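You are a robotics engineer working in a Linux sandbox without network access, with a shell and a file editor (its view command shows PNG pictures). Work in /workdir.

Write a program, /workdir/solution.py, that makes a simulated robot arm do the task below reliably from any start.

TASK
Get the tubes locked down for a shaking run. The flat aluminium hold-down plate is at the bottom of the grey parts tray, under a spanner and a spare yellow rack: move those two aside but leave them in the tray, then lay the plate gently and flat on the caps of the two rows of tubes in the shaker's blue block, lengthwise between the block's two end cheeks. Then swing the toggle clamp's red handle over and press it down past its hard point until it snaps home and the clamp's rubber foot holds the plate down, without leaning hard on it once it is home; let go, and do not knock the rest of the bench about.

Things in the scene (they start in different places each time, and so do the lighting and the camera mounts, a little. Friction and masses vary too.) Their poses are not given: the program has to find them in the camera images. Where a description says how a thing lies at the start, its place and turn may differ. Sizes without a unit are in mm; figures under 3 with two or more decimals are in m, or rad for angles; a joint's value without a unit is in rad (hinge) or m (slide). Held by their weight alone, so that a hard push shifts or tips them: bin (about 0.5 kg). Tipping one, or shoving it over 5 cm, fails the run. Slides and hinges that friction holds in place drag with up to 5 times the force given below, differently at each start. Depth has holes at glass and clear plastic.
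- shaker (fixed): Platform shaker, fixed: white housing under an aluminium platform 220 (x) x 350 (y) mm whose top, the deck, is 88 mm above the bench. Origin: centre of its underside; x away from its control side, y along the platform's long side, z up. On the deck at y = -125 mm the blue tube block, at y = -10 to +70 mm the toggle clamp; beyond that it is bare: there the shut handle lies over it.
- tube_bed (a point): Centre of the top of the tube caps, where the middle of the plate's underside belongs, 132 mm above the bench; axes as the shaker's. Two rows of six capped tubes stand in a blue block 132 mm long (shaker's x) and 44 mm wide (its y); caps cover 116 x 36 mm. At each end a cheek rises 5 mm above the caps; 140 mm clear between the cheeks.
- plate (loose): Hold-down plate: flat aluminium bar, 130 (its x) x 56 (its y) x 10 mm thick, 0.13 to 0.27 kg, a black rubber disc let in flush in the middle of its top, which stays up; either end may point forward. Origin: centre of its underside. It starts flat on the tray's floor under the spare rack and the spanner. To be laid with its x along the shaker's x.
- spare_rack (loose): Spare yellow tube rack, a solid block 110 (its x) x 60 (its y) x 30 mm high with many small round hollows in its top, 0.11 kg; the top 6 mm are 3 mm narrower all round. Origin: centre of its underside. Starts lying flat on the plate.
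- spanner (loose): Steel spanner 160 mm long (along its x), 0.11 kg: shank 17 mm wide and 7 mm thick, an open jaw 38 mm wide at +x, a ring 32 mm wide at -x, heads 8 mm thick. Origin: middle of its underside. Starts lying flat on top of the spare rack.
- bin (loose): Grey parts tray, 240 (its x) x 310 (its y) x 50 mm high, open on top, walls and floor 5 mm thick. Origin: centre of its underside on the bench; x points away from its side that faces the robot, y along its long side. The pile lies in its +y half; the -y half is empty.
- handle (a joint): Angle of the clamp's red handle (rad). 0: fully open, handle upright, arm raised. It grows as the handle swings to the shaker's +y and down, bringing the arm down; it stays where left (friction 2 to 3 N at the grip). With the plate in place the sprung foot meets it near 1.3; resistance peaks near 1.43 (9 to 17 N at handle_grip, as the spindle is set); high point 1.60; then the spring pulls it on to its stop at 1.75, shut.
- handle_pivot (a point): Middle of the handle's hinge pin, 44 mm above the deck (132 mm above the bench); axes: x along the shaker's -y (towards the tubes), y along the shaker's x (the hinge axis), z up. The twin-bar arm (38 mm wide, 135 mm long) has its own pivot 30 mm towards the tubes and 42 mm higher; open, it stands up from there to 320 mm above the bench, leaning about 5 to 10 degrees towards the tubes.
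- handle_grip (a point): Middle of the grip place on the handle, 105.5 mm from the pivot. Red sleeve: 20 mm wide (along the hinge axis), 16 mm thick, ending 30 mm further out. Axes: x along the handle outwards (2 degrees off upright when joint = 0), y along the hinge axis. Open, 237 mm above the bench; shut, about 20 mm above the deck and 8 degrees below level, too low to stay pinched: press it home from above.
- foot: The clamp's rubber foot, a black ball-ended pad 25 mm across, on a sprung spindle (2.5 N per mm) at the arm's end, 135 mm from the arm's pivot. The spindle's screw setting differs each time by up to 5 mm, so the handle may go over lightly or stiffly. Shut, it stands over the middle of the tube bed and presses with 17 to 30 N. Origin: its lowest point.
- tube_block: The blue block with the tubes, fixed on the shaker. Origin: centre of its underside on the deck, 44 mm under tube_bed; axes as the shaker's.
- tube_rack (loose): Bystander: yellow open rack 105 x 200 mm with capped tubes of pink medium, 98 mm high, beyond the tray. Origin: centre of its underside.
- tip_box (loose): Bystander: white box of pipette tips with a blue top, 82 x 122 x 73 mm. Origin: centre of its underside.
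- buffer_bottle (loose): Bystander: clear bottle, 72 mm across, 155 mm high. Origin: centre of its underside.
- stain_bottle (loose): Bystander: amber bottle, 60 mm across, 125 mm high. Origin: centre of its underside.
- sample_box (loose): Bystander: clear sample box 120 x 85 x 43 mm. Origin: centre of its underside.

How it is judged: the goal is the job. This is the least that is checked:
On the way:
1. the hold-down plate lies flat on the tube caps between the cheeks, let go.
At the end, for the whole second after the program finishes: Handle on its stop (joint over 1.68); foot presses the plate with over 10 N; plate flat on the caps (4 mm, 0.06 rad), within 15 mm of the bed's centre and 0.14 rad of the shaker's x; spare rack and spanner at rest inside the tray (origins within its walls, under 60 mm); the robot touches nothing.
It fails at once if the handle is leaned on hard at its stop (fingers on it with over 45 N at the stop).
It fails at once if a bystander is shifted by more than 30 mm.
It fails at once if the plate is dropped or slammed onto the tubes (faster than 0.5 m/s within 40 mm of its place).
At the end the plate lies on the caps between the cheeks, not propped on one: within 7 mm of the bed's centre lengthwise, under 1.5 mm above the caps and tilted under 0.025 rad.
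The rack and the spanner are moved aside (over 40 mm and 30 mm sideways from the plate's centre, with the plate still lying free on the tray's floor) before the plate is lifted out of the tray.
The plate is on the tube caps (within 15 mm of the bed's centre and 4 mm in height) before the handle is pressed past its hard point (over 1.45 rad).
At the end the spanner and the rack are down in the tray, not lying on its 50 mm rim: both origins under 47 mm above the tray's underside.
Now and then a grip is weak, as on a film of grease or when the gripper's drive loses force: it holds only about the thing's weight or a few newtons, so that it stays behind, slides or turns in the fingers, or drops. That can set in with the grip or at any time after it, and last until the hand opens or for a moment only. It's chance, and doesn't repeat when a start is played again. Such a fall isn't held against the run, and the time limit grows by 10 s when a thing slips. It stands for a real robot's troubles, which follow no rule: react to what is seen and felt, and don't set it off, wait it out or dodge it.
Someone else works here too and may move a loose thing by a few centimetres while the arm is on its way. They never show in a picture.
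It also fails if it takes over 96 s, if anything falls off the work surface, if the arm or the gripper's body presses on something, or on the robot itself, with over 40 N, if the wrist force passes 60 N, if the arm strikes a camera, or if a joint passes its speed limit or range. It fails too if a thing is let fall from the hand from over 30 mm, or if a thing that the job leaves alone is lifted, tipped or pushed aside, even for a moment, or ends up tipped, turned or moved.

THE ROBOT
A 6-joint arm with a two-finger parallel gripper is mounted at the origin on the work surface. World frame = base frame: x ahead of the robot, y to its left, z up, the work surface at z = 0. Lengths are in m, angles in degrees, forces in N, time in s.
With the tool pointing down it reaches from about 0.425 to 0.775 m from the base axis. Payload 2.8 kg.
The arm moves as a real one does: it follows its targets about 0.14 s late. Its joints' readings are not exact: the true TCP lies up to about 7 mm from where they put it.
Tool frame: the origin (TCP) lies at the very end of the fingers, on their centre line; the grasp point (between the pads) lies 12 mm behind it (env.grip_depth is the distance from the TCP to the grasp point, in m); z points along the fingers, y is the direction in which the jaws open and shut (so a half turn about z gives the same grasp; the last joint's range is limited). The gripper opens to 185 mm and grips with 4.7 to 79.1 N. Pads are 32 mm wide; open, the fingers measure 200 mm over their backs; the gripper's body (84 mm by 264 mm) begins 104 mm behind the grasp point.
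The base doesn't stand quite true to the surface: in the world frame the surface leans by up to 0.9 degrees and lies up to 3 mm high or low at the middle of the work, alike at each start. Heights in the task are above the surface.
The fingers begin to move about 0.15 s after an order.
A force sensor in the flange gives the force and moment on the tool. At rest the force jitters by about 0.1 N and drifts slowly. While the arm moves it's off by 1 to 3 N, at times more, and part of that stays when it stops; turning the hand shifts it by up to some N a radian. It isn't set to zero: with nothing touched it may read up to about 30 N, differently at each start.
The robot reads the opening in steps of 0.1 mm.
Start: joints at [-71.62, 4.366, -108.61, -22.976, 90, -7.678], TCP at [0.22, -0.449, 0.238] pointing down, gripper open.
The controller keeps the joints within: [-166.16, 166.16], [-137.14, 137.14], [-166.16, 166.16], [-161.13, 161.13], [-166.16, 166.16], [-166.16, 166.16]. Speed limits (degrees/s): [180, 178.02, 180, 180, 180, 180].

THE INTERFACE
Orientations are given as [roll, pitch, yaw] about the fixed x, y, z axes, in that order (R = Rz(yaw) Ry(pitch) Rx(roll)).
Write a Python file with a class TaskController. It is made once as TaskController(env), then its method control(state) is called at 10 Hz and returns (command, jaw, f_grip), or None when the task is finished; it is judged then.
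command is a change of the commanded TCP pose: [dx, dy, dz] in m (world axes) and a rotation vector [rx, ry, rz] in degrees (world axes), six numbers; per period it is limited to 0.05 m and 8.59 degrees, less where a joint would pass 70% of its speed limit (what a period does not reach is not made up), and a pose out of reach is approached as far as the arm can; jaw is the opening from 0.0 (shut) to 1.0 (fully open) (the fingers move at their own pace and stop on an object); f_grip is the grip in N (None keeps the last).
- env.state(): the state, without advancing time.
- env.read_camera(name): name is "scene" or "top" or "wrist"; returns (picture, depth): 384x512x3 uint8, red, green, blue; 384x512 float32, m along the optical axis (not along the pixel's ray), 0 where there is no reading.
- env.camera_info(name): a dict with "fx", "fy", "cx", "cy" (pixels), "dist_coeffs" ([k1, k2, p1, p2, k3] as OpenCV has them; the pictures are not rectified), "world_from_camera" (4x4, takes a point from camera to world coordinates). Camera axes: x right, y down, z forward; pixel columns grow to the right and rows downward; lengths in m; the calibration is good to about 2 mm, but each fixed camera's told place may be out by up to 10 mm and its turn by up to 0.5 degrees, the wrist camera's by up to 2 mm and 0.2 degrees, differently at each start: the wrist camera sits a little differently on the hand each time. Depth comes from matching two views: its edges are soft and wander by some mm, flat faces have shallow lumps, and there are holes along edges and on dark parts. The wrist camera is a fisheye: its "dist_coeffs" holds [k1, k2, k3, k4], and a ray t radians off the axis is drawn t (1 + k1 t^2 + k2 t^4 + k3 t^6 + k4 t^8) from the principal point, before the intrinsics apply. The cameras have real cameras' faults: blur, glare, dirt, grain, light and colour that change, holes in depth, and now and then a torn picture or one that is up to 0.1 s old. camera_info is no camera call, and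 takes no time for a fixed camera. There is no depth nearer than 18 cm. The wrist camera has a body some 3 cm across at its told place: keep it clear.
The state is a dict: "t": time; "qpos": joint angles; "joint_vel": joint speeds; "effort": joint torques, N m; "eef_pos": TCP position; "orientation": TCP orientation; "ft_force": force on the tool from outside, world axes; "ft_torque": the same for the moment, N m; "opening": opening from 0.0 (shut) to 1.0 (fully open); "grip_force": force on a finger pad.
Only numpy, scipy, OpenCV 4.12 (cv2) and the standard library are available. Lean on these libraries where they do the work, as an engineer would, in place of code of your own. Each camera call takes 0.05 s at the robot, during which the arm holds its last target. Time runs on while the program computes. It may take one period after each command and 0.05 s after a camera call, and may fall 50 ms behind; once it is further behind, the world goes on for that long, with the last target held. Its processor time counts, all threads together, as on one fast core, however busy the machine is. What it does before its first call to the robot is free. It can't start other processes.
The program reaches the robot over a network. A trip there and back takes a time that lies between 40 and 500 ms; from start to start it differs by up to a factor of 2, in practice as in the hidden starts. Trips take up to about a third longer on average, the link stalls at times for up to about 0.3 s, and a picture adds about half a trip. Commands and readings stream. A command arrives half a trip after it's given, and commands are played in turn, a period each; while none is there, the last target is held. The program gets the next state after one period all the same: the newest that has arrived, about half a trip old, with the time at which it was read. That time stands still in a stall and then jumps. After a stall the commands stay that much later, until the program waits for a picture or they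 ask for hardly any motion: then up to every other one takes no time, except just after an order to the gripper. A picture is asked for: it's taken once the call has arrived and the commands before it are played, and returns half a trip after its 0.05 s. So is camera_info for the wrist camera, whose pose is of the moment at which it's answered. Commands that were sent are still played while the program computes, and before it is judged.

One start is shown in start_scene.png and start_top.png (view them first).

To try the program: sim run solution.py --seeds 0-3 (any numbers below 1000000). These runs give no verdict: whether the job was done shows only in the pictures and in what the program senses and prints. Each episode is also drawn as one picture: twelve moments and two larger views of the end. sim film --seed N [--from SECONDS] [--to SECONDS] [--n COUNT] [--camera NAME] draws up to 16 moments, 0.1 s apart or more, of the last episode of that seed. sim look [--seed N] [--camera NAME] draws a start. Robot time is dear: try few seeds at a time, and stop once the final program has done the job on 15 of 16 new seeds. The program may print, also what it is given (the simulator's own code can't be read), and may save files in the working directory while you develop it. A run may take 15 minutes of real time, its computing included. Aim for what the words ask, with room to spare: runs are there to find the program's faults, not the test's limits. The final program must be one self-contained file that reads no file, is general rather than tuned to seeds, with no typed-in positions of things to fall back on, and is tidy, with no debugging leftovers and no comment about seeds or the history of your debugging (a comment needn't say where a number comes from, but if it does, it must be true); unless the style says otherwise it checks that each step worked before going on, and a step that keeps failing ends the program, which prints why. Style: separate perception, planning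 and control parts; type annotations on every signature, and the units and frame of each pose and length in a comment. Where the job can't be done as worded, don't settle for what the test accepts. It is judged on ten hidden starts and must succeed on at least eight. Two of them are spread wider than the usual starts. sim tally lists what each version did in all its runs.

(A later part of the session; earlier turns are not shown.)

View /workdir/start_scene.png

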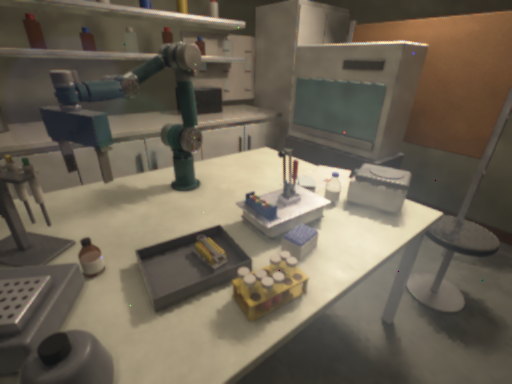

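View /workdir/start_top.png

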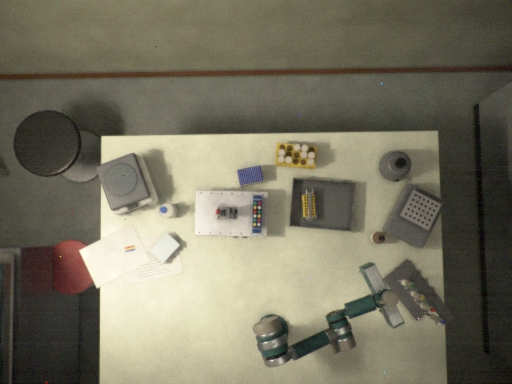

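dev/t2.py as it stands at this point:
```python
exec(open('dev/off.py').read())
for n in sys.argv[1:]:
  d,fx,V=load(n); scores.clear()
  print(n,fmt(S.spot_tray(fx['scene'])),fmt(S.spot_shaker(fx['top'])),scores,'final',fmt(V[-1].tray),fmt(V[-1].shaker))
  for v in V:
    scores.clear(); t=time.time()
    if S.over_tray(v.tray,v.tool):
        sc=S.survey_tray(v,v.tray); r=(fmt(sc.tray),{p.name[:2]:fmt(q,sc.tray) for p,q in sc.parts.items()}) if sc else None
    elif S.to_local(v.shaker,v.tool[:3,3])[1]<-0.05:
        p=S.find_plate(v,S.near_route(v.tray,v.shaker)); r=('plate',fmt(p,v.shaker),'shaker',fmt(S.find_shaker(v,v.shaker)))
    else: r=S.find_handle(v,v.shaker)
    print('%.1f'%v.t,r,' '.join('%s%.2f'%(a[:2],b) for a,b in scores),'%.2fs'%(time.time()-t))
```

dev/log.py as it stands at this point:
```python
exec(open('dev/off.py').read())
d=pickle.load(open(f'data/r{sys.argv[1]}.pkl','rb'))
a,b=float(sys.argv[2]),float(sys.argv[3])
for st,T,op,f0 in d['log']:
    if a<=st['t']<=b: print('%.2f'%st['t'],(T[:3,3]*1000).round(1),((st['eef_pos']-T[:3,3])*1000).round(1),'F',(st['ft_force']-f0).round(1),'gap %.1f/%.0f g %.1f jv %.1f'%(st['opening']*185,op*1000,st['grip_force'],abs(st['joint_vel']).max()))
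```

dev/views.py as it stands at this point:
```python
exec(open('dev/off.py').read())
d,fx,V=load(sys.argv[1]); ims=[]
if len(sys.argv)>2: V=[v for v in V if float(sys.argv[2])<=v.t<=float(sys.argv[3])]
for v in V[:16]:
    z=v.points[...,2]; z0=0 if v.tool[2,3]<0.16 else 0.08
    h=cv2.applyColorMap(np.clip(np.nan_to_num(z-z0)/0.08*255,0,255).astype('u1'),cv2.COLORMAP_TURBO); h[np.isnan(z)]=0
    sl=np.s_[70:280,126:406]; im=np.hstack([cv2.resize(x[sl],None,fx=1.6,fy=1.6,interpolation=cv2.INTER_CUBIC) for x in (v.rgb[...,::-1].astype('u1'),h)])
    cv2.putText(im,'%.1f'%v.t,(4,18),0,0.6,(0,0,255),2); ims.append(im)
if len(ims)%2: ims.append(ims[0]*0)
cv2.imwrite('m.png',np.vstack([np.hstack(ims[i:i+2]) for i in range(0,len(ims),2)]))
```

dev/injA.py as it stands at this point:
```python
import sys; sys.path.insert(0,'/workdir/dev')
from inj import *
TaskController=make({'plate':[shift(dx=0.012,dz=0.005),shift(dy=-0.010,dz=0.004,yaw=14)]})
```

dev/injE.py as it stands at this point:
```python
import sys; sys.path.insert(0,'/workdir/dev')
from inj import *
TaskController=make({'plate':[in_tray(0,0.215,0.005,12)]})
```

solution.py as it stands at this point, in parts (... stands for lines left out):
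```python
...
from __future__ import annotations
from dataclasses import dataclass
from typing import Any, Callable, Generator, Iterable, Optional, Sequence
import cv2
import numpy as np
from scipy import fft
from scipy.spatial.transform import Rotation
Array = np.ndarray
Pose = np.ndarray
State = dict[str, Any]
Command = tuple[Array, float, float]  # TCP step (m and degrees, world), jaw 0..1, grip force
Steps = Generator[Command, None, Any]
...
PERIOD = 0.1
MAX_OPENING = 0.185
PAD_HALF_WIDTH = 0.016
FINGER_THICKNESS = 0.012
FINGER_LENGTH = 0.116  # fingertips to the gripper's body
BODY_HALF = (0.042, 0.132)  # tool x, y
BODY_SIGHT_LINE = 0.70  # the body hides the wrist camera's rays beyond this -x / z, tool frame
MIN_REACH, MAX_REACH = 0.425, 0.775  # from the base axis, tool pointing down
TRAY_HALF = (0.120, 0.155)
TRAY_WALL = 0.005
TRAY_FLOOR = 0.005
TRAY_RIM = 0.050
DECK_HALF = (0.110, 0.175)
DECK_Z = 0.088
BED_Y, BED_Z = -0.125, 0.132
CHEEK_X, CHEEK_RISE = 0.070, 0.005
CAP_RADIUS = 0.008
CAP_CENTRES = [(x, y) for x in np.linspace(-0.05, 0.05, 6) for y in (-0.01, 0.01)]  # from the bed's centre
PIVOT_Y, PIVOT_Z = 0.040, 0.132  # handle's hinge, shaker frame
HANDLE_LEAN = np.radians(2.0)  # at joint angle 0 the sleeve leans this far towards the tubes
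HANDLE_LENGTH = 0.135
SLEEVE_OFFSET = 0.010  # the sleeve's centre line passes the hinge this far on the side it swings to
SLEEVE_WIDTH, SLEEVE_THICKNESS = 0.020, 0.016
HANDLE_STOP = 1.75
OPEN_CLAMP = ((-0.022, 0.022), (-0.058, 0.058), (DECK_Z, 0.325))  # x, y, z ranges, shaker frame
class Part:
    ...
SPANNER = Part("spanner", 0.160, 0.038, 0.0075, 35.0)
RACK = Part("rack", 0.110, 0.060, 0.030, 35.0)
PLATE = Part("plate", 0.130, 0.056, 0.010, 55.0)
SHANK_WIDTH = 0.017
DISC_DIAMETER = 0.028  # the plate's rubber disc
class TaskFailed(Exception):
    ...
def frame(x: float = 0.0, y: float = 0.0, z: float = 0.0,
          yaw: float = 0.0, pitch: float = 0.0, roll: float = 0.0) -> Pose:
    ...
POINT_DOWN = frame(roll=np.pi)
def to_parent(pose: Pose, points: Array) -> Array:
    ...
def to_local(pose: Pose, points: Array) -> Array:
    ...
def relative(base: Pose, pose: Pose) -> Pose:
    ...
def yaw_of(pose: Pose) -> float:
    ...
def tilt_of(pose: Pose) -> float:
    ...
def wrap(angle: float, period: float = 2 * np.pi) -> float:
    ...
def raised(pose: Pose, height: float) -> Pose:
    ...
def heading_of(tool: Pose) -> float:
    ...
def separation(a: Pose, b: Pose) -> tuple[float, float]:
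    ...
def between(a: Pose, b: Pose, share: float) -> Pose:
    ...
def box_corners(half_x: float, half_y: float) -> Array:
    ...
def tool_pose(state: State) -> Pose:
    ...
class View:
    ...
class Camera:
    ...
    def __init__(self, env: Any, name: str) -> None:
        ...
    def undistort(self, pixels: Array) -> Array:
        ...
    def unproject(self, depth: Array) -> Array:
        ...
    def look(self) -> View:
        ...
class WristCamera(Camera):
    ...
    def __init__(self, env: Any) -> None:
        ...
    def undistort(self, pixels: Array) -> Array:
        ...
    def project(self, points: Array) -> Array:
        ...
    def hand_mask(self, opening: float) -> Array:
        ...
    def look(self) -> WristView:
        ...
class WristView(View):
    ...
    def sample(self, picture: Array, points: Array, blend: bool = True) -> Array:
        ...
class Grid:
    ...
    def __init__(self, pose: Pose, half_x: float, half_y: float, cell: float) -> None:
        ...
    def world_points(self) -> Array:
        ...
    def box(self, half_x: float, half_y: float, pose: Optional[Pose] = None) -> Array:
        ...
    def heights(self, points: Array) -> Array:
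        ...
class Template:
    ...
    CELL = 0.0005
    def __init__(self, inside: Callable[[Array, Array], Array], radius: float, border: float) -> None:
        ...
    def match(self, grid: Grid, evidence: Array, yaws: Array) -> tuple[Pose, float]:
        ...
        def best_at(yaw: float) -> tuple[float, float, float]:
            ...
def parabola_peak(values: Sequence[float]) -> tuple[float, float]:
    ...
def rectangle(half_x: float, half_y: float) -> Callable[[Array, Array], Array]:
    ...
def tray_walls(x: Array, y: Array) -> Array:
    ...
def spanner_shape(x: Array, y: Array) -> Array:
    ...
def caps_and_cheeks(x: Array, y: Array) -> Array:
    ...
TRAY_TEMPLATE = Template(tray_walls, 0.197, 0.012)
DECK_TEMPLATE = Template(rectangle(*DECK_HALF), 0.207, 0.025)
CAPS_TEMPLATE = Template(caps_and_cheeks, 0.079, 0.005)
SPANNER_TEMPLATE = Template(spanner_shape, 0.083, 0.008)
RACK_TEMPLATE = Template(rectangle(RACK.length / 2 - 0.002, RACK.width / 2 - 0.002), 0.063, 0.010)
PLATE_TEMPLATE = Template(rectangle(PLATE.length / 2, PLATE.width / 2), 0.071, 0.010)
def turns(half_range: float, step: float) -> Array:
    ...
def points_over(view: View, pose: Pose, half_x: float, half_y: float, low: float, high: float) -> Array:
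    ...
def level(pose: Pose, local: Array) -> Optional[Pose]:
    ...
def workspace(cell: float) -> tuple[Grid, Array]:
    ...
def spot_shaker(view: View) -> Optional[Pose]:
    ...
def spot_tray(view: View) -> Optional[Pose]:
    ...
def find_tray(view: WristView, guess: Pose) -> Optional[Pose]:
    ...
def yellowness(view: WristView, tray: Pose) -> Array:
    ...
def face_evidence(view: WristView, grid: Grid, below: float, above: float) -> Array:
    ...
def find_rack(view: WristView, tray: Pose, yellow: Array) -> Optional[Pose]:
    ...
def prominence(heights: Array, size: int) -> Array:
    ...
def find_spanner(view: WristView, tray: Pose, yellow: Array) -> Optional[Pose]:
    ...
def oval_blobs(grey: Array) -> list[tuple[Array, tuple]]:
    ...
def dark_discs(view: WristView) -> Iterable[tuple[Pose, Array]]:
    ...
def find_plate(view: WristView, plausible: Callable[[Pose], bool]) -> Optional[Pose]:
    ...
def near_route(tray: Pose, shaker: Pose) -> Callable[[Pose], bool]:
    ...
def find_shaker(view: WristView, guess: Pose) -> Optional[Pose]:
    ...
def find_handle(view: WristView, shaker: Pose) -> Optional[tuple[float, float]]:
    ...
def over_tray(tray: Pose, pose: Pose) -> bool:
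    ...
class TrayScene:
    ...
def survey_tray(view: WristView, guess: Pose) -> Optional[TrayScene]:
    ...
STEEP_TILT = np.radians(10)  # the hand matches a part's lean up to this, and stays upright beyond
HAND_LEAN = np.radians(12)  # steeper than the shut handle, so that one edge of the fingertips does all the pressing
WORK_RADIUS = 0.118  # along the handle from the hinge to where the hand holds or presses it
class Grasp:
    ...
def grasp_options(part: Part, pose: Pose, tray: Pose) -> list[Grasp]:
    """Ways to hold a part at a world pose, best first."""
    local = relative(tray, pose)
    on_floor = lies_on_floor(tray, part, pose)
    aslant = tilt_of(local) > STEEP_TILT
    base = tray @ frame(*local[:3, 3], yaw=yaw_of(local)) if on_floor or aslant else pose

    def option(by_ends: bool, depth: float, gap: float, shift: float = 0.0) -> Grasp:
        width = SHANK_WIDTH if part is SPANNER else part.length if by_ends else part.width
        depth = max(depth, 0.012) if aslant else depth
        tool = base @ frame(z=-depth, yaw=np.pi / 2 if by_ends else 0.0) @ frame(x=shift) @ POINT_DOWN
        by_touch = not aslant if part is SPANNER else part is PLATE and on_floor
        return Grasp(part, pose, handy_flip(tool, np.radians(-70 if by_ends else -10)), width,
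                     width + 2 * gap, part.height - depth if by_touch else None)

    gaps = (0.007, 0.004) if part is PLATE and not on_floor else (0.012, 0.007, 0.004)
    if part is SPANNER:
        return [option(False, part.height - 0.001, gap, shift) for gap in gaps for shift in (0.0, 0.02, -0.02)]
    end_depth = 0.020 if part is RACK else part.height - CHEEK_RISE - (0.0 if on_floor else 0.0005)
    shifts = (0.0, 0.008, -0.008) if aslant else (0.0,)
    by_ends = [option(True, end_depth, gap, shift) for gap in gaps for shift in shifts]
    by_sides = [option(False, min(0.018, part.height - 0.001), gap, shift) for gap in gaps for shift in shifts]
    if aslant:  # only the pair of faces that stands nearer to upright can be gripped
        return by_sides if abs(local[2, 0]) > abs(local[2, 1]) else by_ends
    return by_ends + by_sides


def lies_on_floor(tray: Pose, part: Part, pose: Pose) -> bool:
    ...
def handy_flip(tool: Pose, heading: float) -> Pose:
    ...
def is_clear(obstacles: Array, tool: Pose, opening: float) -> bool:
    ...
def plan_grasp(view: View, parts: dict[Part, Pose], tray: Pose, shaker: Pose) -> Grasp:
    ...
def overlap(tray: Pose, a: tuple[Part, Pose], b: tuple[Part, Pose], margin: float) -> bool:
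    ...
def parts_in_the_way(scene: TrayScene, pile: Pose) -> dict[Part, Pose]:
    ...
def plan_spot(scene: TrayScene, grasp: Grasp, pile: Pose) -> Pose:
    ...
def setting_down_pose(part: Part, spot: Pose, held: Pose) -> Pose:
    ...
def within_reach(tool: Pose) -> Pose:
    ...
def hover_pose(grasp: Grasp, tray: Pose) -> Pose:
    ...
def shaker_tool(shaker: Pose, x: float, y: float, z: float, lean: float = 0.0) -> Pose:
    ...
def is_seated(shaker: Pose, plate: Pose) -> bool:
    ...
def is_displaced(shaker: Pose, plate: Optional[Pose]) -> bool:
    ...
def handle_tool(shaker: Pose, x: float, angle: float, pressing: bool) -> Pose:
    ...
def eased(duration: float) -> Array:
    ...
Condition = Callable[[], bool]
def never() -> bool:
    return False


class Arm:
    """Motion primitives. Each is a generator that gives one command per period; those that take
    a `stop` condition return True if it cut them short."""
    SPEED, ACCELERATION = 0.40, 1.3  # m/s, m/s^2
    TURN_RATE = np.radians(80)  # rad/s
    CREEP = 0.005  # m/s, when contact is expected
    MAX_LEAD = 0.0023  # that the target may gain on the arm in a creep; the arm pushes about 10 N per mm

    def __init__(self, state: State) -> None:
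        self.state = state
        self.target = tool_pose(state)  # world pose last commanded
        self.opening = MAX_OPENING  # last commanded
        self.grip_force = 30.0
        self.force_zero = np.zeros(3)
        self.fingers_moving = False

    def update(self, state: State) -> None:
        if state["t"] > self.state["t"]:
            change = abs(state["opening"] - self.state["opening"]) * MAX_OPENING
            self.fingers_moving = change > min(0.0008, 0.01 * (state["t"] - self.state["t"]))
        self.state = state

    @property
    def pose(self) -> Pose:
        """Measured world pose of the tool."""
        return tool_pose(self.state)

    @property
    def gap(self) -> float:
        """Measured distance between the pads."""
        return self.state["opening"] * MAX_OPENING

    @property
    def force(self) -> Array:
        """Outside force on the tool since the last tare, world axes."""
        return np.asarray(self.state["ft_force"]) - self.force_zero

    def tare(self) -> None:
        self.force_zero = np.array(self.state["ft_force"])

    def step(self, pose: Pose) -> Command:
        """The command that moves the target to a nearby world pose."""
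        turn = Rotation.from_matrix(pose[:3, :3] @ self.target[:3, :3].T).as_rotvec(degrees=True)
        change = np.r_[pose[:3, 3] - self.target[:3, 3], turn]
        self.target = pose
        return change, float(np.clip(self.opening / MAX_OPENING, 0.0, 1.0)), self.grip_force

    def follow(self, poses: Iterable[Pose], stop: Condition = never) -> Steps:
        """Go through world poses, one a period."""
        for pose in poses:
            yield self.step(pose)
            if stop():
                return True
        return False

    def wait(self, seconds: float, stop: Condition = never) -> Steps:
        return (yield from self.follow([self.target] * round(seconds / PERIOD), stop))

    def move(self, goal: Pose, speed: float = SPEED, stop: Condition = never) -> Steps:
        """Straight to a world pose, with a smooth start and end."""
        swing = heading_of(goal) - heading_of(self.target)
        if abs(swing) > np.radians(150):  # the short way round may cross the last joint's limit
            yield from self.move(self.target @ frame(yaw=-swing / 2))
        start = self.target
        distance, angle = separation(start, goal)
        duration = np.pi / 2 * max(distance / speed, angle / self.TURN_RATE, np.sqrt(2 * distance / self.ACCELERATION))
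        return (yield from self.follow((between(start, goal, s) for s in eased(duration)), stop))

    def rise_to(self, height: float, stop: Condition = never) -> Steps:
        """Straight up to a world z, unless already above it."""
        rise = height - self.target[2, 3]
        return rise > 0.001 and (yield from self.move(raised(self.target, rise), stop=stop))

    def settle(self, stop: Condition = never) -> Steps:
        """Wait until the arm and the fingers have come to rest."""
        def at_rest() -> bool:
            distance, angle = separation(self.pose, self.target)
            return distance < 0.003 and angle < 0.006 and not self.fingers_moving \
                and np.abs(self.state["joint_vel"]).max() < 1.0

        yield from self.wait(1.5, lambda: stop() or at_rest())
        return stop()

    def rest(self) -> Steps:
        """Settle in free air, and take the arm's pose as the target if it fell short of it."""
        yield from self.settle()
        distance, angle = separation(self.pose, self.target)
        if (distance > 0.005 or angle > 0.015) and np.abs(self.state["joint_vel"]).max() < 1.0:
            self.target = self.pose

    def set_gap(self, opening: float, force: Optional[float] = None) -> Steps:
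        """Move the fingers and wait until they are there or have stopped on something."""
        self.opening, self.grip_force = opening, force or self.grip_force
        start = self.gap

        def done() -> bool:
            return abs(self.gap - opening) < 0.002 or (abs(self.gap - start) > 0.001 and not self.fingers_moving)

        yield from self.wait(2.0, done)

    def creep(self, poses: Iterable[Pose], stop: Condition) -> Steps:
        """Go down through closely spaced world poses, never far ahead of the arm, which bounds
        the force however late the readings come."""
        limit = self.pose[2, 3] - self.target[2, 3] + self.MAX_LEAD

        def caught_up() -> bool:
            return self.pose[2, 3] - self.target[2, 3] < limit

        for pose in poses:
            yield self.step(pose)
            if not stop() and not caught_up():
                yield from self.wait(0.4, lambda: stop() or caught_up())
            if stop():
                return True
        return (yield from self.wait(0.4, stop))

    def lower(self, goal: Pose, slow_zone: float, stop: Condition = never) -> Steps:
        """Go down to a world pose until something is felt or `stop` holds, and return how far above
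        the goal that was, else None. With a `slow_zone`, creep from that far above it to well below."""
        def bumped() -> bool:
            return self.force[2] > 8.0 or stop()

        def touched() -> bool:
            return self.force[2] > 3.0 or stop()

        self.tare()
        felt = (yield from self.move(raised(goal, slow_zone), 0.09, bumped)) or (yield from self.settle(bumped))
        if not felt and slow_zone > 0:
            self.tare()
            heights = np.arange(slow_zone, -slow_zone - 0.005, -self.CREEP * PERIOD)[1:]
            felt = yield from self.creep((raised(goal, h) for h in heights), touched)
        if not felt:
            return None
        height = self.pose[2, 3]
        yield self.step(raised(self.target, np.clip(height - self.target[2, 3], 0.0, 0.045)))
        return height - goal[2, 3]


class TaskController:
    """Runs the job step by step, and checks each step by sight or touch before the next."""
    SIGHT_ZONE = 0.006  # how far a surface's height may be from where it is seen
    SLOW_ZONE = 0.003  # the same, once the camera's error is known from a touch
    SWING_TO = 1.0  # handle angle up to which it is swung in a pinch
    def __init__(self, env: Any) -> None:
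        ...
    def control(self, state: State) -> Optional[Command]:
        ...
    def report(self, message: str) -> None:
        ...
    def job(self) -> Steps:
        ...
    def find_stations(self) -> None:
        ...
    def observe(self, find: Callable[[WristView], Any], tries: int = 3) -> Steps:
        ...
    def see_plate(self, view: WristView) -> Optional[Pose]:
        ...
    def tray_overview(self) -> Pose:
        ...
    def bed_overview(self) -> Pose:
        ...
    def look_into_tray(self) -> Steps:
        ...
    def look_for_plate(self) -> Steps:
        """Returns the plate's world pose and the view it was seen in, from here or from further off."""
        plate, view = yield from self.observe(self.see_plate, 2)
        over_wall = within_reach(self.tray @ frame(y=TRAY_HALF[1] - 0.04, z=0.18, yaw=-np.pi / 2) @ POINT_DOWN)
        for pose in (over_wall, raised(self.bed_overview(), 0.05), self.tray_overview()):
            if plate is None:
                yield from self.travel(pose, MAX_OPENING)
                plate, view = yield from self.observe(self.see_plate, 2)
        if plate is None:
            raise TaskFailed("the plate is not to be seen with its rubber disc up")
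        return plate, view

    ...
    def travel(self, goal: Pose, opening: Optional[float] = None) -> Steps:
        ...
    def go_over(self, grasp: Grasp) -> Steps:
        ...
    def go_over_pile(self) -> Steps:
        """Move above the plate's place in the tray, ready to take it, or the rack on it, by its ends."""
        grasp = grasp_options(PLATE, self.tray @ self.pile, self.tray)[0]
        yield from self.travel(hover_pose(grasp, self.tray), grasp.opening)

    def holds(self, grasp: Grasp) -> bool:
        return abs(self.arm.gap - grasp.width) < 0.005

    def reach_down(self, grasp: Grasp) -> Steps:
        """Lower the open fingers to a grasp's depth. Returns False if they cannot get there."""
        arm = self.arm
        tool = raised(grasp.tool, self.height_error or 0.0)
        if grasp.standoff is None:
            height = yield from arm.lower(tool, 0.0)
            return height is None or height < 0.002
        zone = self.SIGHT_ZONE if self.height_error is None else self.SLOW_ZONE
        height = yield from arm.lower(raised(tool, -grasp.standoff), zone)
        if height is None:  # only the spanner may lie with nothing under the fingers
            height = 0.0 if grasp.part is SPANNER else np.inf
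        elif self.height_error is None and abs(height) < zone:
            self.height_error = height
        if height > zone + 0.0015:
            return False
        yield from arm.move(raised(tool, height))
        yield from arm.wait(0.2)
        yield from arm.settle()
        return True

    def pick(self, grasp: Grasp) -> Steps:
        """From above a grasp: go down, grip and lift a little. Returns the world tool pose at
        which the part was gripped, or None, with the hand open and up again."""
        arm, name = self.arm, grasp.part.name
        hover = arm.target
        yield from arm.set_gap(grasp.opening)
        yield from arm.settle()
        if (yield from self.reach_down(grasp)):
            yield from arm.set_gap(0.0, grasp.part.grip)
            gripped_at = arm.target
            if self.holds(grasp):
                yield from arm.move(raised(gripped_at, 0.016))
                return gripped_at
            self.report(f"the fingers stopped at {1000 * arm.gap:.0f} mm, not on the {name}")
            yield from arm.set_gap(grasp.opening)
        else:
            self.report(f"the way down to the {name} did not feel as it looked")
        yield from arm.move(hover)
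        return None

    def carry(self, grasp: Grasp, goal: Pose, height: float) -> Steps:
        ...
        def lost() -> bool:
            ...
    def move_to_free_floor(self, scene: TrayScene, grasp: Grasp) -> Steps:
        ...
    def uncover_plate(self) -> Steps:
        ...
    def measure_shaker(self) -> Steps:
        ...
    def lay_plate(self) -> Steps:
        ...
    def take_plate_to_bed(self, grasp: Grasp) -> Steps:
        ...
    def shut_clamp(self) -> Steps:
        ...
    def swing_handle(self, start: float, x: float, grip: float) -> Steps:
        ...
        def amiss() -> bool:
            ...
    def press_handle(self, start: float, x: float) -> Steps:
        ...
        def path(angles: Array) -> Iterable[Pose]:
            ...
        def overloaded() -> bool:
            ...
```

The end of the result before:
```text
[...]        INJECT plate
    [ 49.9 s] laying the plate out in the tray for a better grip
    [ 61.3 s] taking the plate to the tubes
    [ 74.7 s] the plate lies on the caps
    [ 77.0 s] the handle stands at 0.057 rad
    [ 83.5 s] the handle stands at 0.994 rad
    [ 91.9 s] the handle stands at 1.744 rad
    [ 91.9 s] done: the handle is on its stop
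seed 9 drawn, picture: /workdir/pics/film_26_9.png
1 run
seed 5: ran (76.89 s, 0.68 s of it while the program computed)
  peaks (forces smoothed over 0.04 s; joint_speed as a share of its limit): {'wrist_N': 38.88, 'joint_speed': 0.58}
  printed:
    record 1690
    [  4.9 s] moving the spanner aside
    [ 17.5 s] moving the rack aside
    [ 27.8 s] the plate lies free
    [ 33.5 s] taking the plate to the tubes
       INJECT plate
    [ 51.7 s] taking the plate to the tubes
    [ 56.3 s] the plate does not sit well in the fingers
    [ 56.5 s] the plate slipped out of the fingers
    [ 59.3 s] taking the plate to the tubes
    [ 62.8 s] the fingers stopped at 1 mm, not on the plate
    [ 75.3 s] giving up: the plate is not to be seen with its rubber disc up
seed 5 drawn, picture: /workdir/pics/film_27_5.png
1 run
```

```bash
cd /workdir; python3 dev/t2.py 6292 | cut -c1-200 | sed -n '1,30p'; python3 dev/log.py 6292 6.5 9.3 | cut -c1-100;  python3 dev/log.py 6292 47.5 49.5 | cut -c1-100; echo; python3 dev/t2.py 1690 | cut -c1-200 | tail -14; python3 dev/log.py 1690 53 56.5 | cut -c1-100; python3 dev/views.py 6292 44 66
```

View /workdir/m.png

```text
6292 (541.9 -271.8 0.0 yaw -9.0 tilt 0.0) (583.0 188.2 0.0 yaw -4.3 tilt 0.0) [('TRAY', 0.4), ('DECK', 0.84)] final (551.0 -276.9 6.2 yaw -8.3 tilt 1.0) (571.4 180.2 5.7 yaw -5.2 tilt 1.0)
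2.2 ('(551.1 -278.7 7.3 yaw -8.2 tilt 1.1)', {'sp': '(7.7 61.7 51.7 yaw 7.1 tilt 0.2)', 'ra': '(5.7 69.9 44.8 yaw 7.4 tilt 0.2)'}) TR0.51 SP0.63 SP0.71 RA0.63 0.47s
4.0 ('(551.3 -277.7 5.5 yaw -8.3 tilt 1.1)', {'sp': '(8.0 61.6 51.6 yaw 7.4 tilt 0.0)'}) TR0.41 SP0.56 SP0.62 RA0.38 0.52s
17.2 ('(551.2 -276.5 6.2 yaw -8.2 tilt 1.0)', {'sp': '(1.1 -6.8 12.0 yaw 0.0 tilt 0.2)', 'ra': '(9.2 57.0 44.8 yaw 6.9 tilt 0.2)'}) TR0.51 SP0.78 SP0.78 RA0.89 0.31s
26.4 ('(551.0 -276.9 6.2 yaw -8.3 tilt 1.0)', {'sp': '(1.4 -6.5 12.0 yaw -0.3 tilt 0.0)', 'ra': '(3.7 -69.8 34.8 yaw 0.2 tilt 0.1)', 'pl': '(16.4 71.6 15.0 yaw 8.8 tilt 0.2)'}) TR0.49 SP0.79 SP0.78 RA
29.2 ('plate', '(26.0 -391.9 22.4 yaw 4.9 tilt 0.8)', 'shaker', '(571.4 180.2 5.7 yaw -5.2 tilt 1.0)') PL0.92 PL0.92 CA0.61 0.22s
31.7 ('(551.0 -276.4 5.6 yaw -8.2 tilt 0.9)', {'sp': '(0.9 -6.9 11.9 yaw 0.1 tilt 0.0)', 'ra': '(4.2 -70.2 34.8 yaw -0.0 tilt 0.3)', 'pl': '(16.2 71.1 15.1 yaw 8.8 tilt 0.0)'}) TR0.52 SP0.79 SP0.80 RA
37.7 None TR0.22 0.06s
44.9 ('plate', '(12.5 -126.1 144.5 yaw -0.0 tilt 2.4)', 'shaker', 'None') PL0.81 PL0.81 CA0.14 0.16s
46.2 ('plate', '(12.8 -125.6 144.6 yaw -0.3 tilt 2.4)', 'shaker', 'None') PL0.80 PL0.80 CA0.12 0.16s
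51.4 ('plate', '(44.5 -126.0 146.4 yaw 0.3 tilt 3.3)', 'shaker', 'None') PL0.73 PL0.73 CA0.20 0.18s
52.8 ('plate', '(44.4 -126.2 145.6 yaw 0.3 tilt 3.3)', 'shaker', 'None') PL0.76 PL0.77 CA0.13 0.15s
57.9 ('plate', '(54.0 -126.5 146.4 yaw 0.7 tilt 3.6)', 'shaker', 'None') PL0.80 PL0.80 CA0.16 0.15s
63.3 ('plate', 'None', 'shaker', '(570.6 180.3 6.4 yaw -4.5 tilt 1.1)') CA0.47 0.14s
63.7 ('plate', 'None', 'shaker', '(570.4 180.2 5.7 yaw -4.7 tilt 1.0)') CA0.48 0.15s
66.0 ('(552.3 -275.9 7.3 yaw -8.4 tilt 0.9)', {'sp': '(0.4 -7.4 11.8 yaw 0.5 tilt 0.1)', 'ra': '(1.2 -68.7 34.8 yaw -0.0 tilt 0.2)'}) TR0.60 SP0.74 SP0.78 RA0.89 0.22s
66.5 ('(552.2 -276.0 7.2 yaw -8.3 tilt 1.0)', {'sp': '(0.6 -7.3 12.0 yaw 0.5 tilt 0.2)', 'ra': '(2.5 -68.3 34.8 yaw 0.6 tilt 0.3)'}) TR0.60 SP0.74 SP0.77 RA0.89 0.24s
68.7 ('plate', 'None', 'shaker', '(570.4 180.2 6.6 yaw -5.0 tilt 1.0)') CA0.59 0.13s
69.2 ('plate', 'None', 'shaker', '(570.1 180.7 6.6 yaw -4.7 tilt 1.0)') CA0.61 0.14s
72.3 ('(551.7 -279.0 6.9 yaw -8.2 tilt 1.1)', {'sp': '(0.7 -6.8 11.9 yaw 0.1 tilt 0.1)', 'ra': '(2.3 -68.8 34.9 yaw -0.0 tilt 0.3)'}) TR0.58 SP0.71 SP0.79 RA0.88 0.27s
72.7 ('(552.1 -279.2 7.4 yaw -8.3 tilt 1.2)', {'sp': '(1.2 -6.7 11.8 yaw -0.2 tilt 0.0)', 'ra': '(2.2 -68.5 34.9 yaw 0.0 tilt 0.3)'}) TR0.56 SP0.71 SP0.80 RA0.90 0.25s
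6.51 [ 567.3 -217.7   51.6] [ 0.2 -0.3  2.4] F [-0.1  0.1  0.3] gap 41.0/41 g 0.0 jv 0.8
6.61 [ 567.3 -217.7   51.1] [ 0.2 -0.4  2.4] F [-0.   0.1  0.1] gap 41.0/41 g 0.0 jv 0.8
6.72 [ 567.3 -217.7   50.6] [ 0.2 -0.4  2.3] F [-0.5 -0.2 -0.4] gap 41.0/41 g 0.0 jv 0.9
6.78 [ 567.3 -217.7   50.1] [ 0.2 -0.4  2.5] F [-0.3 -0.1 -0.2] gap 41.0/41 g 0.0 jv 0.8
6.78 [ 567.3 -217.7   49.6] [ 0.2 -0.4  3. ] F [-0.3 -0.1 -0.2] gap 41.0/41 g 0.0 jv 0.8
7.02 [ 567.3 -217.7   49.1] [ 0.1 -0.4  2.4] F [-0.2 -0.2 -0. ] gap 41.0/41 g 0.0 jv 0.5
7.11 [ 567.3 -217.7   48.6] [ 0.2 -0.4  2.7] F [ 0.1 -0.3  0.2] gap 41.0/41 g 0.0 jv 0.7
7.21 [ 567.3 -217.7   48.1] [ 0.2 -0.5  2.8] F [ 0.  -0.5 -0.1] gap 41.0/41 g 0.0 jv 0.8
7.30 [ 567.3 -217.7   47.6] [ 0.2 -0.5  2.8] F [-0.  -0.1  0.1] gap 41.0/41 g 0.0 jv 0.8
7.42 [ 567.3 -217.7   47.1] [ 0.1 -0.4  2.7] F [-0.1 -0.5  0.1] gap 41.0/41 g 0.0 jv 0.9
7.52 [ 567.3 -217.7   46.6] [ 0.1 -0.4  2.7] F [ 0.1 -0.3  0.1] gap 41.0/41 g 0.0 jv 0.9
7.61 [ 567.3 -217.7   46.1] [ 0.1 -0.4  2.8] F [-0.  -0.4  0.1] gap 41.0/41 g 0.0 jv 0.9
7.72 [ 567.3 -217.7   45.6] [ 0.1 -0.4  2.7] F [ 0.1 -0.3  0.1] gap 41.0/41 g 0.0 jv 0.8
7.82 [ 567.3 -217.7   45.1] [ 0.1 -0.4  2.7] F [0.2 0.  0.1] gap 41.0/41 g 0.0 jv 0.9
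7.92 [ 567.3 -217.7   47.6] [ 0.4 -0.6  0. ] F [-0.9  0.2  3.8] gap 41.0/41 g 1.9 jv 1.0
8.02 [ 567.3 -217.7   48.6] [ 0.8 -0.7 -1. ] F [-1.7  0.5  7. ] gap 41.0/41 g 3.5 jv 1.2
8.11 [ 567.3 -217.7   48.6] [ 1.1 -0.9 -1. ] F [-2.2  0.6  9.3] gap 41.0/41 g 4.7 jv 0.8
8.22 [ 567.3 -217.7   48.6] [ 1.1 -0.9 -1. ] F [-2.2  0.4  9.5] gap 41.0/41 g 4.7 jv 0.0
8.31 [ 567.3 -217.7   48.6] [ 1.1 -0.9 -1. ] F [-2.   0.5  9.5] gap 41.0/41 g 4.7 jv 0.1
8.42 [ 567.3 -217.7   48.6] [ 0.9 -0.8 -1. ] F [ 0.9 -0.9  5.4] gap 41.0/0 g 2.7 jv 0.8
8.52 [ 567.3 -217.7   48.6] [ 0.7 -0.7 -1. ] F [ 1.  -0.7  5.2] gap 41.0/0 g 2.6 jv 0.2
8.62 [ 567.3 -217.7   48.6] [ 0.7 -0.7 -1. ] F [ 1.  -0.9  5.2] gap 41.0/0 g 2.6 jv 0.1
8.71 [ 567.3 -217.7   48.6] [ 0.7 -0.7 -1. ] F [ 0.8 -1.   5.5] gap 41.0/0 g 2.6 jv 0.0
8.81 [ 567.3 -217.7   48.6] [ 0.6 -0.6 -1. ] F [-0.1  1.7  6.4] gap 32.1/0 g 3.4 jv 0.4
8.91 [ 567.3 -217.7   48.6] [ 0.6 -0.7 -1. ] F [-0.6 -0.1  6. ] gap 16.7/0 g 37.2 jv 0.2
9.02 [ 567.3 -217.7   52.6] [ 0.6 -0.7 -5. ] F [-0.   0.1  5.7] gap 16.7/0 g 37.3 jv 0.1
9.11 [ 567.3 -217.7   60.6] [  0.6  -0.7 -13. ] F [-0.4  0.   5.7] gap 16.7/0 g 37.3 jv 0.0
9.21 [ 567.3 -217.7   64.6] [  0.6  -0.7 -17. ] F [-0.1 -0.1  5.8] gap 16.7/0 g 37.3 jv 0.0
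47.57 [570.7  54.4 149.7] [ 0.9 -0.5 24.1] F [-0.7  1.   0. ] gap 144.0/144 g 0.0 jv 15.6
47.66 [570.7  54.4 145.6] [ 0.5 -0.5 20.6] F [ 0.1 -0.3  0.4] gap 144.0/144 g 0.0 jv 15.9
47.77 [570.7  54.4 144.2] [ 0.2 -0.5 13.6] F [-0.7  0.1  0.1] gap 144.0/144 g 0.0 jv 14.1
47.86 [570.7  54.4 144.2] [-0.  -0.5  7.7] F [-0.9 -0.1 -0.2] gap 144.0/144 g 0.0 jv 11.0
47.97 [570.7  54.4 144.2] [-0.1 -0.5  3. ] F [-0.2 -0.   0.2] gap 144.0/144 g 0.0 jv 6.2
48.06 [570.7  54.4 144.2] [-0.  -0.5  1.3] F [-0.4 -0.5  0.2] gap 144.0/144 g 0.0 jv 2.7
48.16 [570.7  54.4 144.2] [ 0.2 -0.5  1.1] F [-0.3 -0.1  0.5] gap 144.0/0 g 0.0 jv 0.8
48.27 [570.7  54.4 144.2] [ 0.4 -0.5  1.2] F [-0.2  0.   0.5] gap 144.0/0 g 0.0 jv 0.2
48.36 [570.7  54.4 144.2] [ 0.3 -0.5  1.2] F [-0.3 -0.1  0.3] gap 144.0/0 g 0.0 jv 0.1
48.46 [570.7  54.4 144.2] [ 0.3 -0.5  1.1] F [-0.2 -0.2  0.5] gap 138.8/0 g 0.0 jv 0.0
48.56 [570.7  54.4 144.2] [ 0.7 -0.5  1.6] F [-3.  -0.1 22.7] gap 126.8/0 g 53.0 jv 3.1
48.67 [570.7  54.4 144.2] [ 2.3 -0.4  3.1] F [-5.9  0.6 27.3] gap 102.7/0 g 13.7 jv 0.2
48.77 [570.7  54.4 144.2] [ 2.3 -0.4  3. ] F [-4.5  0.3 23.4] gap 83.3/0 g 11.7 jv 0.1
48.87 [570.7  54.4 144.2] [ 2.3 -0.4  3. ] F [-4.4  0.3 23.5] gap 64.4/0 g 11.7 jv 0.0
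48.96 [570.7  54.4 144.2] [ 2.3 -0.4  3. ] F [-3.9  0.5 23. ] gap 47.1/0 g 11.6 jv 0.0
49.07 [570.7  54.4 144.2] [ 2.3 -0.4  3. ] F [-3.5  0.1 22.6] gap 26.8/0 g 11.4 jv 0.0
49.17 [570.7  54.4 144.2] [ 2.3 -0.4  3.1] F [-2.7  0.1 22.4] gap 8.0/0 g 11.1 jv 0.1
49.26 [570.7  54.4 144.2] [ 2.3 -0.4  3.1] F [-2.6 -0.  22.1] gap 1.3/144 g 11.0 jv 0.0
49.37 [570.7  54.4 144.2] [ 2.3 -0.4  3. ] F [-2.6  0.2 22. ] gap 0.4/144 g 11.0 jv 0.1
49.46 [570.7  54.4 144.2] [ 2.3 -0.4  3.1] F [-2.5  0.4 22.1] gap 0.4/144 g 11.0 jv 0.0

39.3 None TR0.24 0.14s
48.6 ('plate', '(61.0 -301.6 10.4 yaw 8.6 tilt 0.1)', 'shaker', '(566.3 177.0 3.4 yaw -4.8 tilt 1.1)') PL0.92 PL0.92 CA0.62 0.30s
51.2 ('plate', '(59.6 -304.3 8.5 yaw 8.5 tilt 0.3)', 'shaker', 'None') PL0.91 PL0.91 0.21s
55.6 ('plate', 'None', 'shaker', 'None')  0.04s
56.1 ('plate', 'None', 'shaker', 'None')  0.10s
58.7 ('plate', '(55.3 -305.6 9.2 yaw 9.1 tilt 0.2)', 'shaker', 'None') PL0.92 PL0.92 0.24s
65.2 ('plate', 'None', 'shaker', 'None')  0.07s
65.6 ('plate', 'None', 'shaker', 'None')  0.07s
67.7 ('(574.0 -344.0 4.4 yaw -7.6 tilt 1.0)', {'sp': '(1.3 -0.1 11.9 yaw -0.2 tilt 0.1)', 'ra': '(2.7 -63.2 34.9 yaw 0.4 tilt 0.1)'}) TR0.63 SP0.73 SP0.76 RA0.89 0.33s
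68.2 ('(573.8 -344.5 4.5 yaw -7.6 tilt 1.0)', {'sp': '(1.6 -0.1 11.8 yaw 0.1 tilt 0.1)', 'ra': '(3.4 -62.9 34.9 yaw -0.1 tilt 0.1)'}) TR0.63 SP0.75 SP0.76 RA0.88 0.36s
70.8 ('plate', 'None', 'shaker', '(565.9 177.4 3.7 yaw -4.7 tilt 1.1)') CA0.59 0.22s
71.3 ('plate', 'None', 'shaker', '(565.8 176.4 3.8 yaw -4.6 tilt 1.1)') CA0.58 0.21s
74.4 ('(573.6 -345.1 4.2 yaw -7.5 tilt 1.0)', {'sp': '(1.4 0.4 12.0 yaw -0.6 tilt 0.4)', 'ra': '(3.0 -62.3 34.8 yaw -0.2 tilt 0.3)'}) TR0.59 SP0.73 SP0.77 RA0.88 0.52s
75.0 ('(574.0 -345.5 4.6 yaw -7.6 tilt 1.0)', {'sp': '(1.8 0.5 12.1 yaw 0.1 tilt 0.2)', 'ra': '(2.0 -62.1 35.0 yaw 0.3 tilt 0.2)'}) TR0.58 SP0.68 SP0.74 RA0.89 0.59s
53.03 [ 601.3 -131.1   29. ] [ 0.1 -0.5 27.1] F [ 0.2 -0.4  0. ] gap 144.0/144 g 0.0 jv 14.5
53.13 [ 601.3 -131.1   22.3] [ 0.1 -0.5 25.2] F [-0.3 -0.3  0.2] gap 144.0/144 g 0.0 jv 14.1
53.23 [ 601.3 -131.1   16.8] [ 0.  -0.5 22.4] F [-0.5 -0.5  1.1] gap 144.0/144 g 0.0 jv 13.2
53.32 [ 601.3 -131.1   12.7] [-0.  -0.4 20.1] F [-0.  -0.5  0.2] gap 144.0/144 g 0.0 jv 11.5
53.42 [ 601.3 -131.1   10.1] [ 0.1 -0.5 16. ] F [-0.1 -0.5 -0.1] gap 144.0/144 g 0.0 jv 10.3
53.53 [ 601.3 -131.1    9.3] [ 0.1 -0.5 10.1] F [-0.2 -0.8  0.7] gap 144.0/144 g 0.0 jv 8.1
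53.63 [ 601.3 -131.1    9.3] [ 0.  -0.5  5.6] F [ 0.  -0.3  0.4] gap 144.0/144 g 0.0 jv 5.8
53.73 [ 601.3 -131.1    9.3] [ 0.  -0.5  2.8] F [-0.1 -0.5  0.3] gap 144.0/144 g 0.0 jv 3.5
53.83 [ 601.3 -131.1    9.3] [ 0.1 -0.5  1.3] F [-0.1 -0.4  0.6] gap 144.0/144 g 0.0 jv 1.3
53.93 [ 601.3 -131.1    9.3] [ 0.2 -0.5  1.1] F [-0.4 -0.6  1. ] gap 144.0/0 g 0.0 jv 0.5
54.00 [ 601.3 -131.1    9.3] [ 0.3 -0.6  1.1] F [-0.2 -0.7  1. ] gap 144.0/0 g 0.0 jv 0.3
54.00 [ 601.3 -131.1    9.3] [ 0.3 -0.6  1.1] F [-0.2 -0.7  1. ] gap 144.0/0 g 0.0 jv 0.3
54.00 [ 601.3 -131.1    9.3] [ 0.3 -0.6  1.1] F [-0.2 -0.7  1. ] gap 144.0/0 g 0.0 jv 0.3
54.33 [ 601.3 -131.1    9.3] [ 0.4 -0.6  1.1] F [ 0.9  0.7 10. ] gap 128.1/0 g 78.4 jv 1.1
54.43 [ 601.3 -131.1   13.3] [ 1.1 -1.1 -2.2] F [-4.3  2.3 23.8] gap 127.4/0 g 51.5 jv 0.0
54.52 [ 601.3 -131.1   21.3] [  1.1  -1.1 -10.2] F [-4.5  2.4 23.6] gap 127.4/0 g 51.5 jv 0.0
54.63 [ 601.3 -131.1   25.3] [  1.1  -1.1 -14.2] F [-4.5  2.1 23.7] gap 127.4/0 g 51.5 jv 0.1
54.73 [ 601.3 -131.1   25.3] [  1.1  -1.1 -14.2] F [-4.5  2.4 23.8] gap 127.4/0 g 51.5 jv 0.0
54.83 [ 601.3 -131.1   25.3] [  1.1  -1.1 -14.1] F [-2.4  1.3 15.1] gap 127.3/0 g 48.6 jv 0.7
54.84 [ 601.3 -131.1   25.3] [  1.1  -1.1 -14. ] F [-1.7  1.2 12.8] gap 127.3/0 g 48.0 jv 0.9
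55.03 [ 601.3 -131.1   25.3] [-1.5 -0.2 -8.5] F [ 0.2 -1.  -0.1] gap 69.9/0 g 0.0 jv 9.0
55.13 [ 601.3 -131.1   25.3] [-1.6 -0.2 -3.5] F [ 0.3 -1.4  0.4] gap 32.1/0 g 0.0 jv 4.9
55.23 [ 601.3 -131.1   25.3] [-1.7 -0.1 -1.5] F [ 0.3 -0.6 -0.2] gap 4.8/0 g 0.0 jv 1.9
55.33 [ 601.3 -131.1   25.3] [-1.2 -0.3 -0.7] F [ 0.5 -0.6 -0.5] gap 0.6/0 g 0.0 jv 1.0
55.43 [ 601.3 -131.1   25.3] [-0.7 -0.5 -0.2] F [-0.2 -0.2 -0.2] gap 0.4/0 g 0.0 jv 0.5
55.89 [ 601.3 -131.1   25.3] [ 0.  -0.7  0.7] F [-0.2 -0.4  0. ] gap 0.4/0 g 0.0 jv 0.0
56.32 [ 601.3 -131.1   25.3] [ 0.1 -0.5  0.8] F [-0.3 -0.4 -0.2] gap 0.4/0 g 0.0 jv 0.0
56.45 [ 601.3 -131.1   25.3] [ 0.1 -0.5  0.8] F [-0.2 -0.6 -0.1] gap 0.4/144 g 0.0 jv 0.1
```

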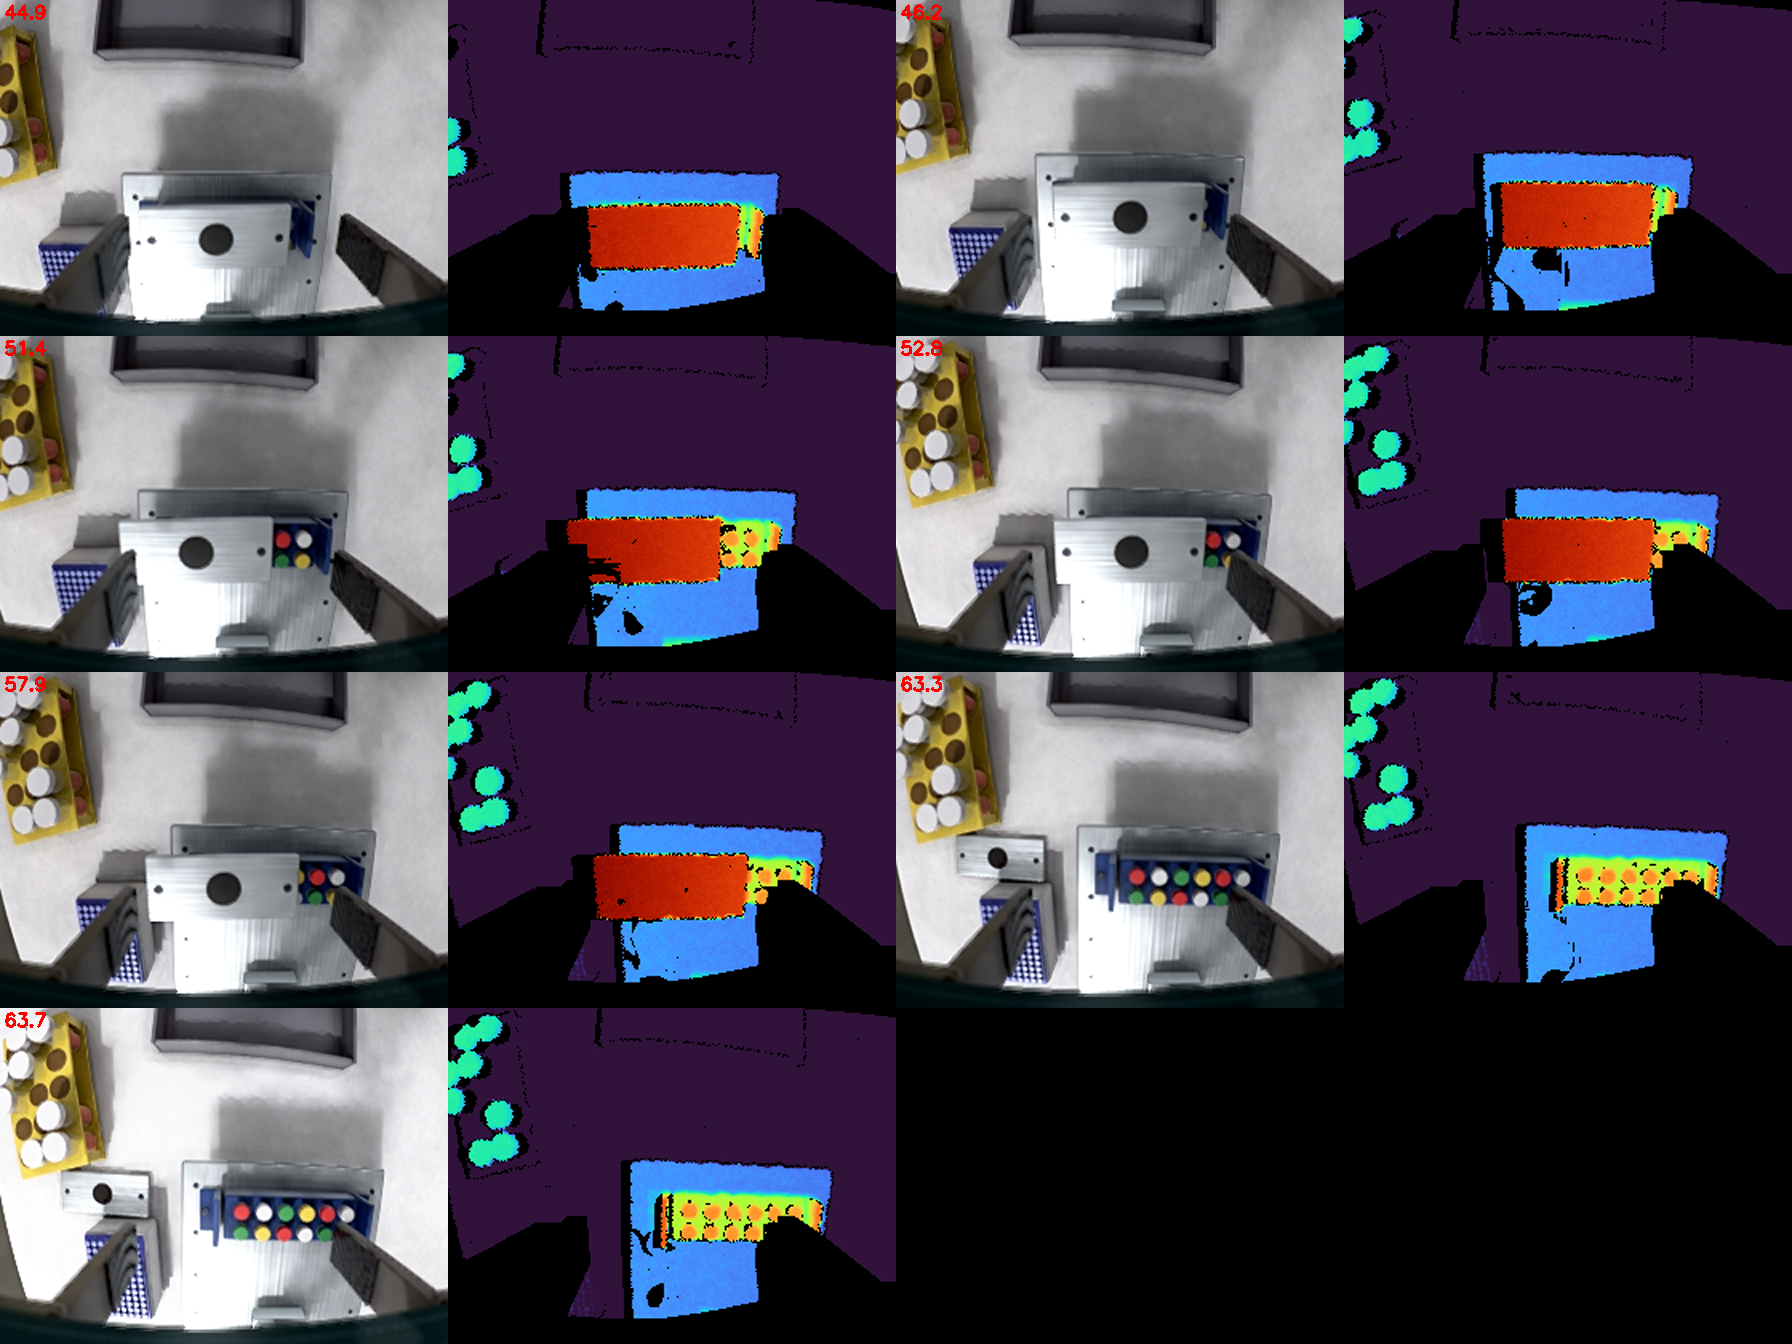

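```bash
cd /workdir; python3 - <<'E'
exec(open('dev/ed.py').read())
rep("""    end_depth = 0.020 if part is RACK else part.height - CHEEK_RISE - (0.0 if on_floor else 0.0005)
""","""    # The plate is held about as deep as leaves the fingertips level with the cheeks; without a
    # touch to go by it is held a little deeper, since the fingertips ride over a shallow edge.
    end_depth = 0.020 if part is RACK else part.height - CHEEK_RISE + (0.0005 if on_floor else 0.0022)
""")
rep("""            yield from arm.set_gap(0.0, grasp.part.grip)
""","""            yield from arm.set_gap(grasp.width - self.SQUEEZE, grasp.part.grip)
""")
rep("""not on the {name}")
            yield from arm.set_gap(grasp.opening)
""","""not on the {name}")
            yield from self.let_go(grasp)
""")
rep("""        yield from arm.set_gap(grasp.opening)
        return delivered""","""        yield from self.let_go(grasp)
        return delivered""")
rep("    def reach_down(self",'''    def let_go(self, grasp: Grasp) -> Steps:
        """Open the fingers; if they have shut on nothing, lift them first so that they drag nothing."""
        arm = self.arm
        if arm.gap < grasp.width and not self.holds(grasp):
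            yield from arm.move(raised(arm.target, 0.010))
        yield from arm.set_gap(grasp.opening)

    def reach_down(self''')
rep("    SWING_TO = 1.0","    SQUEEZE = 0.014  # the fingers are ordered this far inside a part's width\n    SWING_TO = 1.0")
rep("""        plate, view = yield from self.observe(self.see_plate, 2)
        held = None""","""        plate, view = yield from self.observe(self.see_plate, 2 if self.holds(grasp) else 1)
        held = None""")
save()
E
sim run dev/injA.py --seeds 13; sim run dev/injE.py --seeds 5; python3 - <<'E'
import pickle
for n in ('6292','1690'):
    L=pickle.load(open(f'/workdir/data/r{n}.pkl','rb'))['log']; last=None
    for st,T,op,f0 in L:
        k=(round(op*1000),round(st['grip_force']/5)*5 if st['grip_force']>14 else 0)
        if k!=last and k[1]: print(n,round(st['t'],1),k,round(st['opening']*185,1),end=' | ')
        last=k
    print()
E
```

```text
seed 13: stopped at 58.64 s: the force at the wrist passed 60 N (58.64 s, 1.05 s of it while the program computed)
  peaks (forces smoothed over 0.04 s; joint_speed as a share of its limit): {'wrist_N': 60.71, 'joint_speed': 0.45}
  printed:
    record 6292
    [  4.6 s] moving the spanner aside
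    [ 18.0 s] moving the rack aside
    [ 27.5 s] the plate lies free
    [ 32.6 s] taking the plate to the tubes
       INJECT plate
    [ 47.0 s] taking the plate to the tubes
       INJECT plate
    [ 56.7 s] taking the plate to the tubes
seed 13 drawn, picture: /workdir/pics/film_28_13.png
1 run
seed 5: ran (80.6 s, 0.79 s of it while the program computed)
  peaks (forces smoothed over 0.04 s; joint_speed as a share of its limit): {'wrist_N': 22.66, 'joint_speed': 0.45}
  printed:
    record 1690
    [  5.0 s] moving the spanner aside
    [ 17.3 s] moving the rack aside
    [ 26.3 s] the plate lies free
    [ 32.0 s] taking the plate to the tubes
       INJECT plate
    [ 50.2 s] taking the plate to the tubes
    [ 61.1 s] the plate lies on the caps
    [ 63.6 s] the handle stands at 0.089 rad
    [ 70.2 s] the handle stands at 0.981 rad
    [ 79.0 s] the handle stands at 1.743 rad
    [ 79.0 s] done: the handle is on its stop
seed 5 drawn, picture: /workdir/pics/film_29_5.png
1 run
6292 8.9 (0, 35) 16.7 | 6292 13.4 (41, 40) 16.7 | 6292 20.3 (0, 35) 110.0 | 6292 23.7 (134, 35) 110.0 | 6292 36.7 (0, 55) 129.4 | 6292 42.9 (154, 55) 129.4 | 6292 48.6 (0, 55) 126.8 | 6292 55.0 (0, 20) 120.7 | 6292 55.2 (0, 15) 81.9 | 6292 60.4 (0, 15) 121.0 | 
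1690 8.8 (3, 40) 16.7 | 1690 9.1 (3, 35) 16.7 | 1690 13.2 (41, 35) 16.7 | 1690 13.3 (41, 40) 16.7 | 1690 19.9 (96, 35) 110.0 | 1690 23.4 (134, 35) 110.0 | 1690 36.6 (116, 55) 129.5 | 1690 44.3 (154, 55) 129.7 | 1690 52.9 (116, 55) 129.5 | 1690 58.9 (144, 60) 129.7 | 1690 65.6 (0, 15) 20.1 | 1690 68.1 (70, 15) 20.1 |
```

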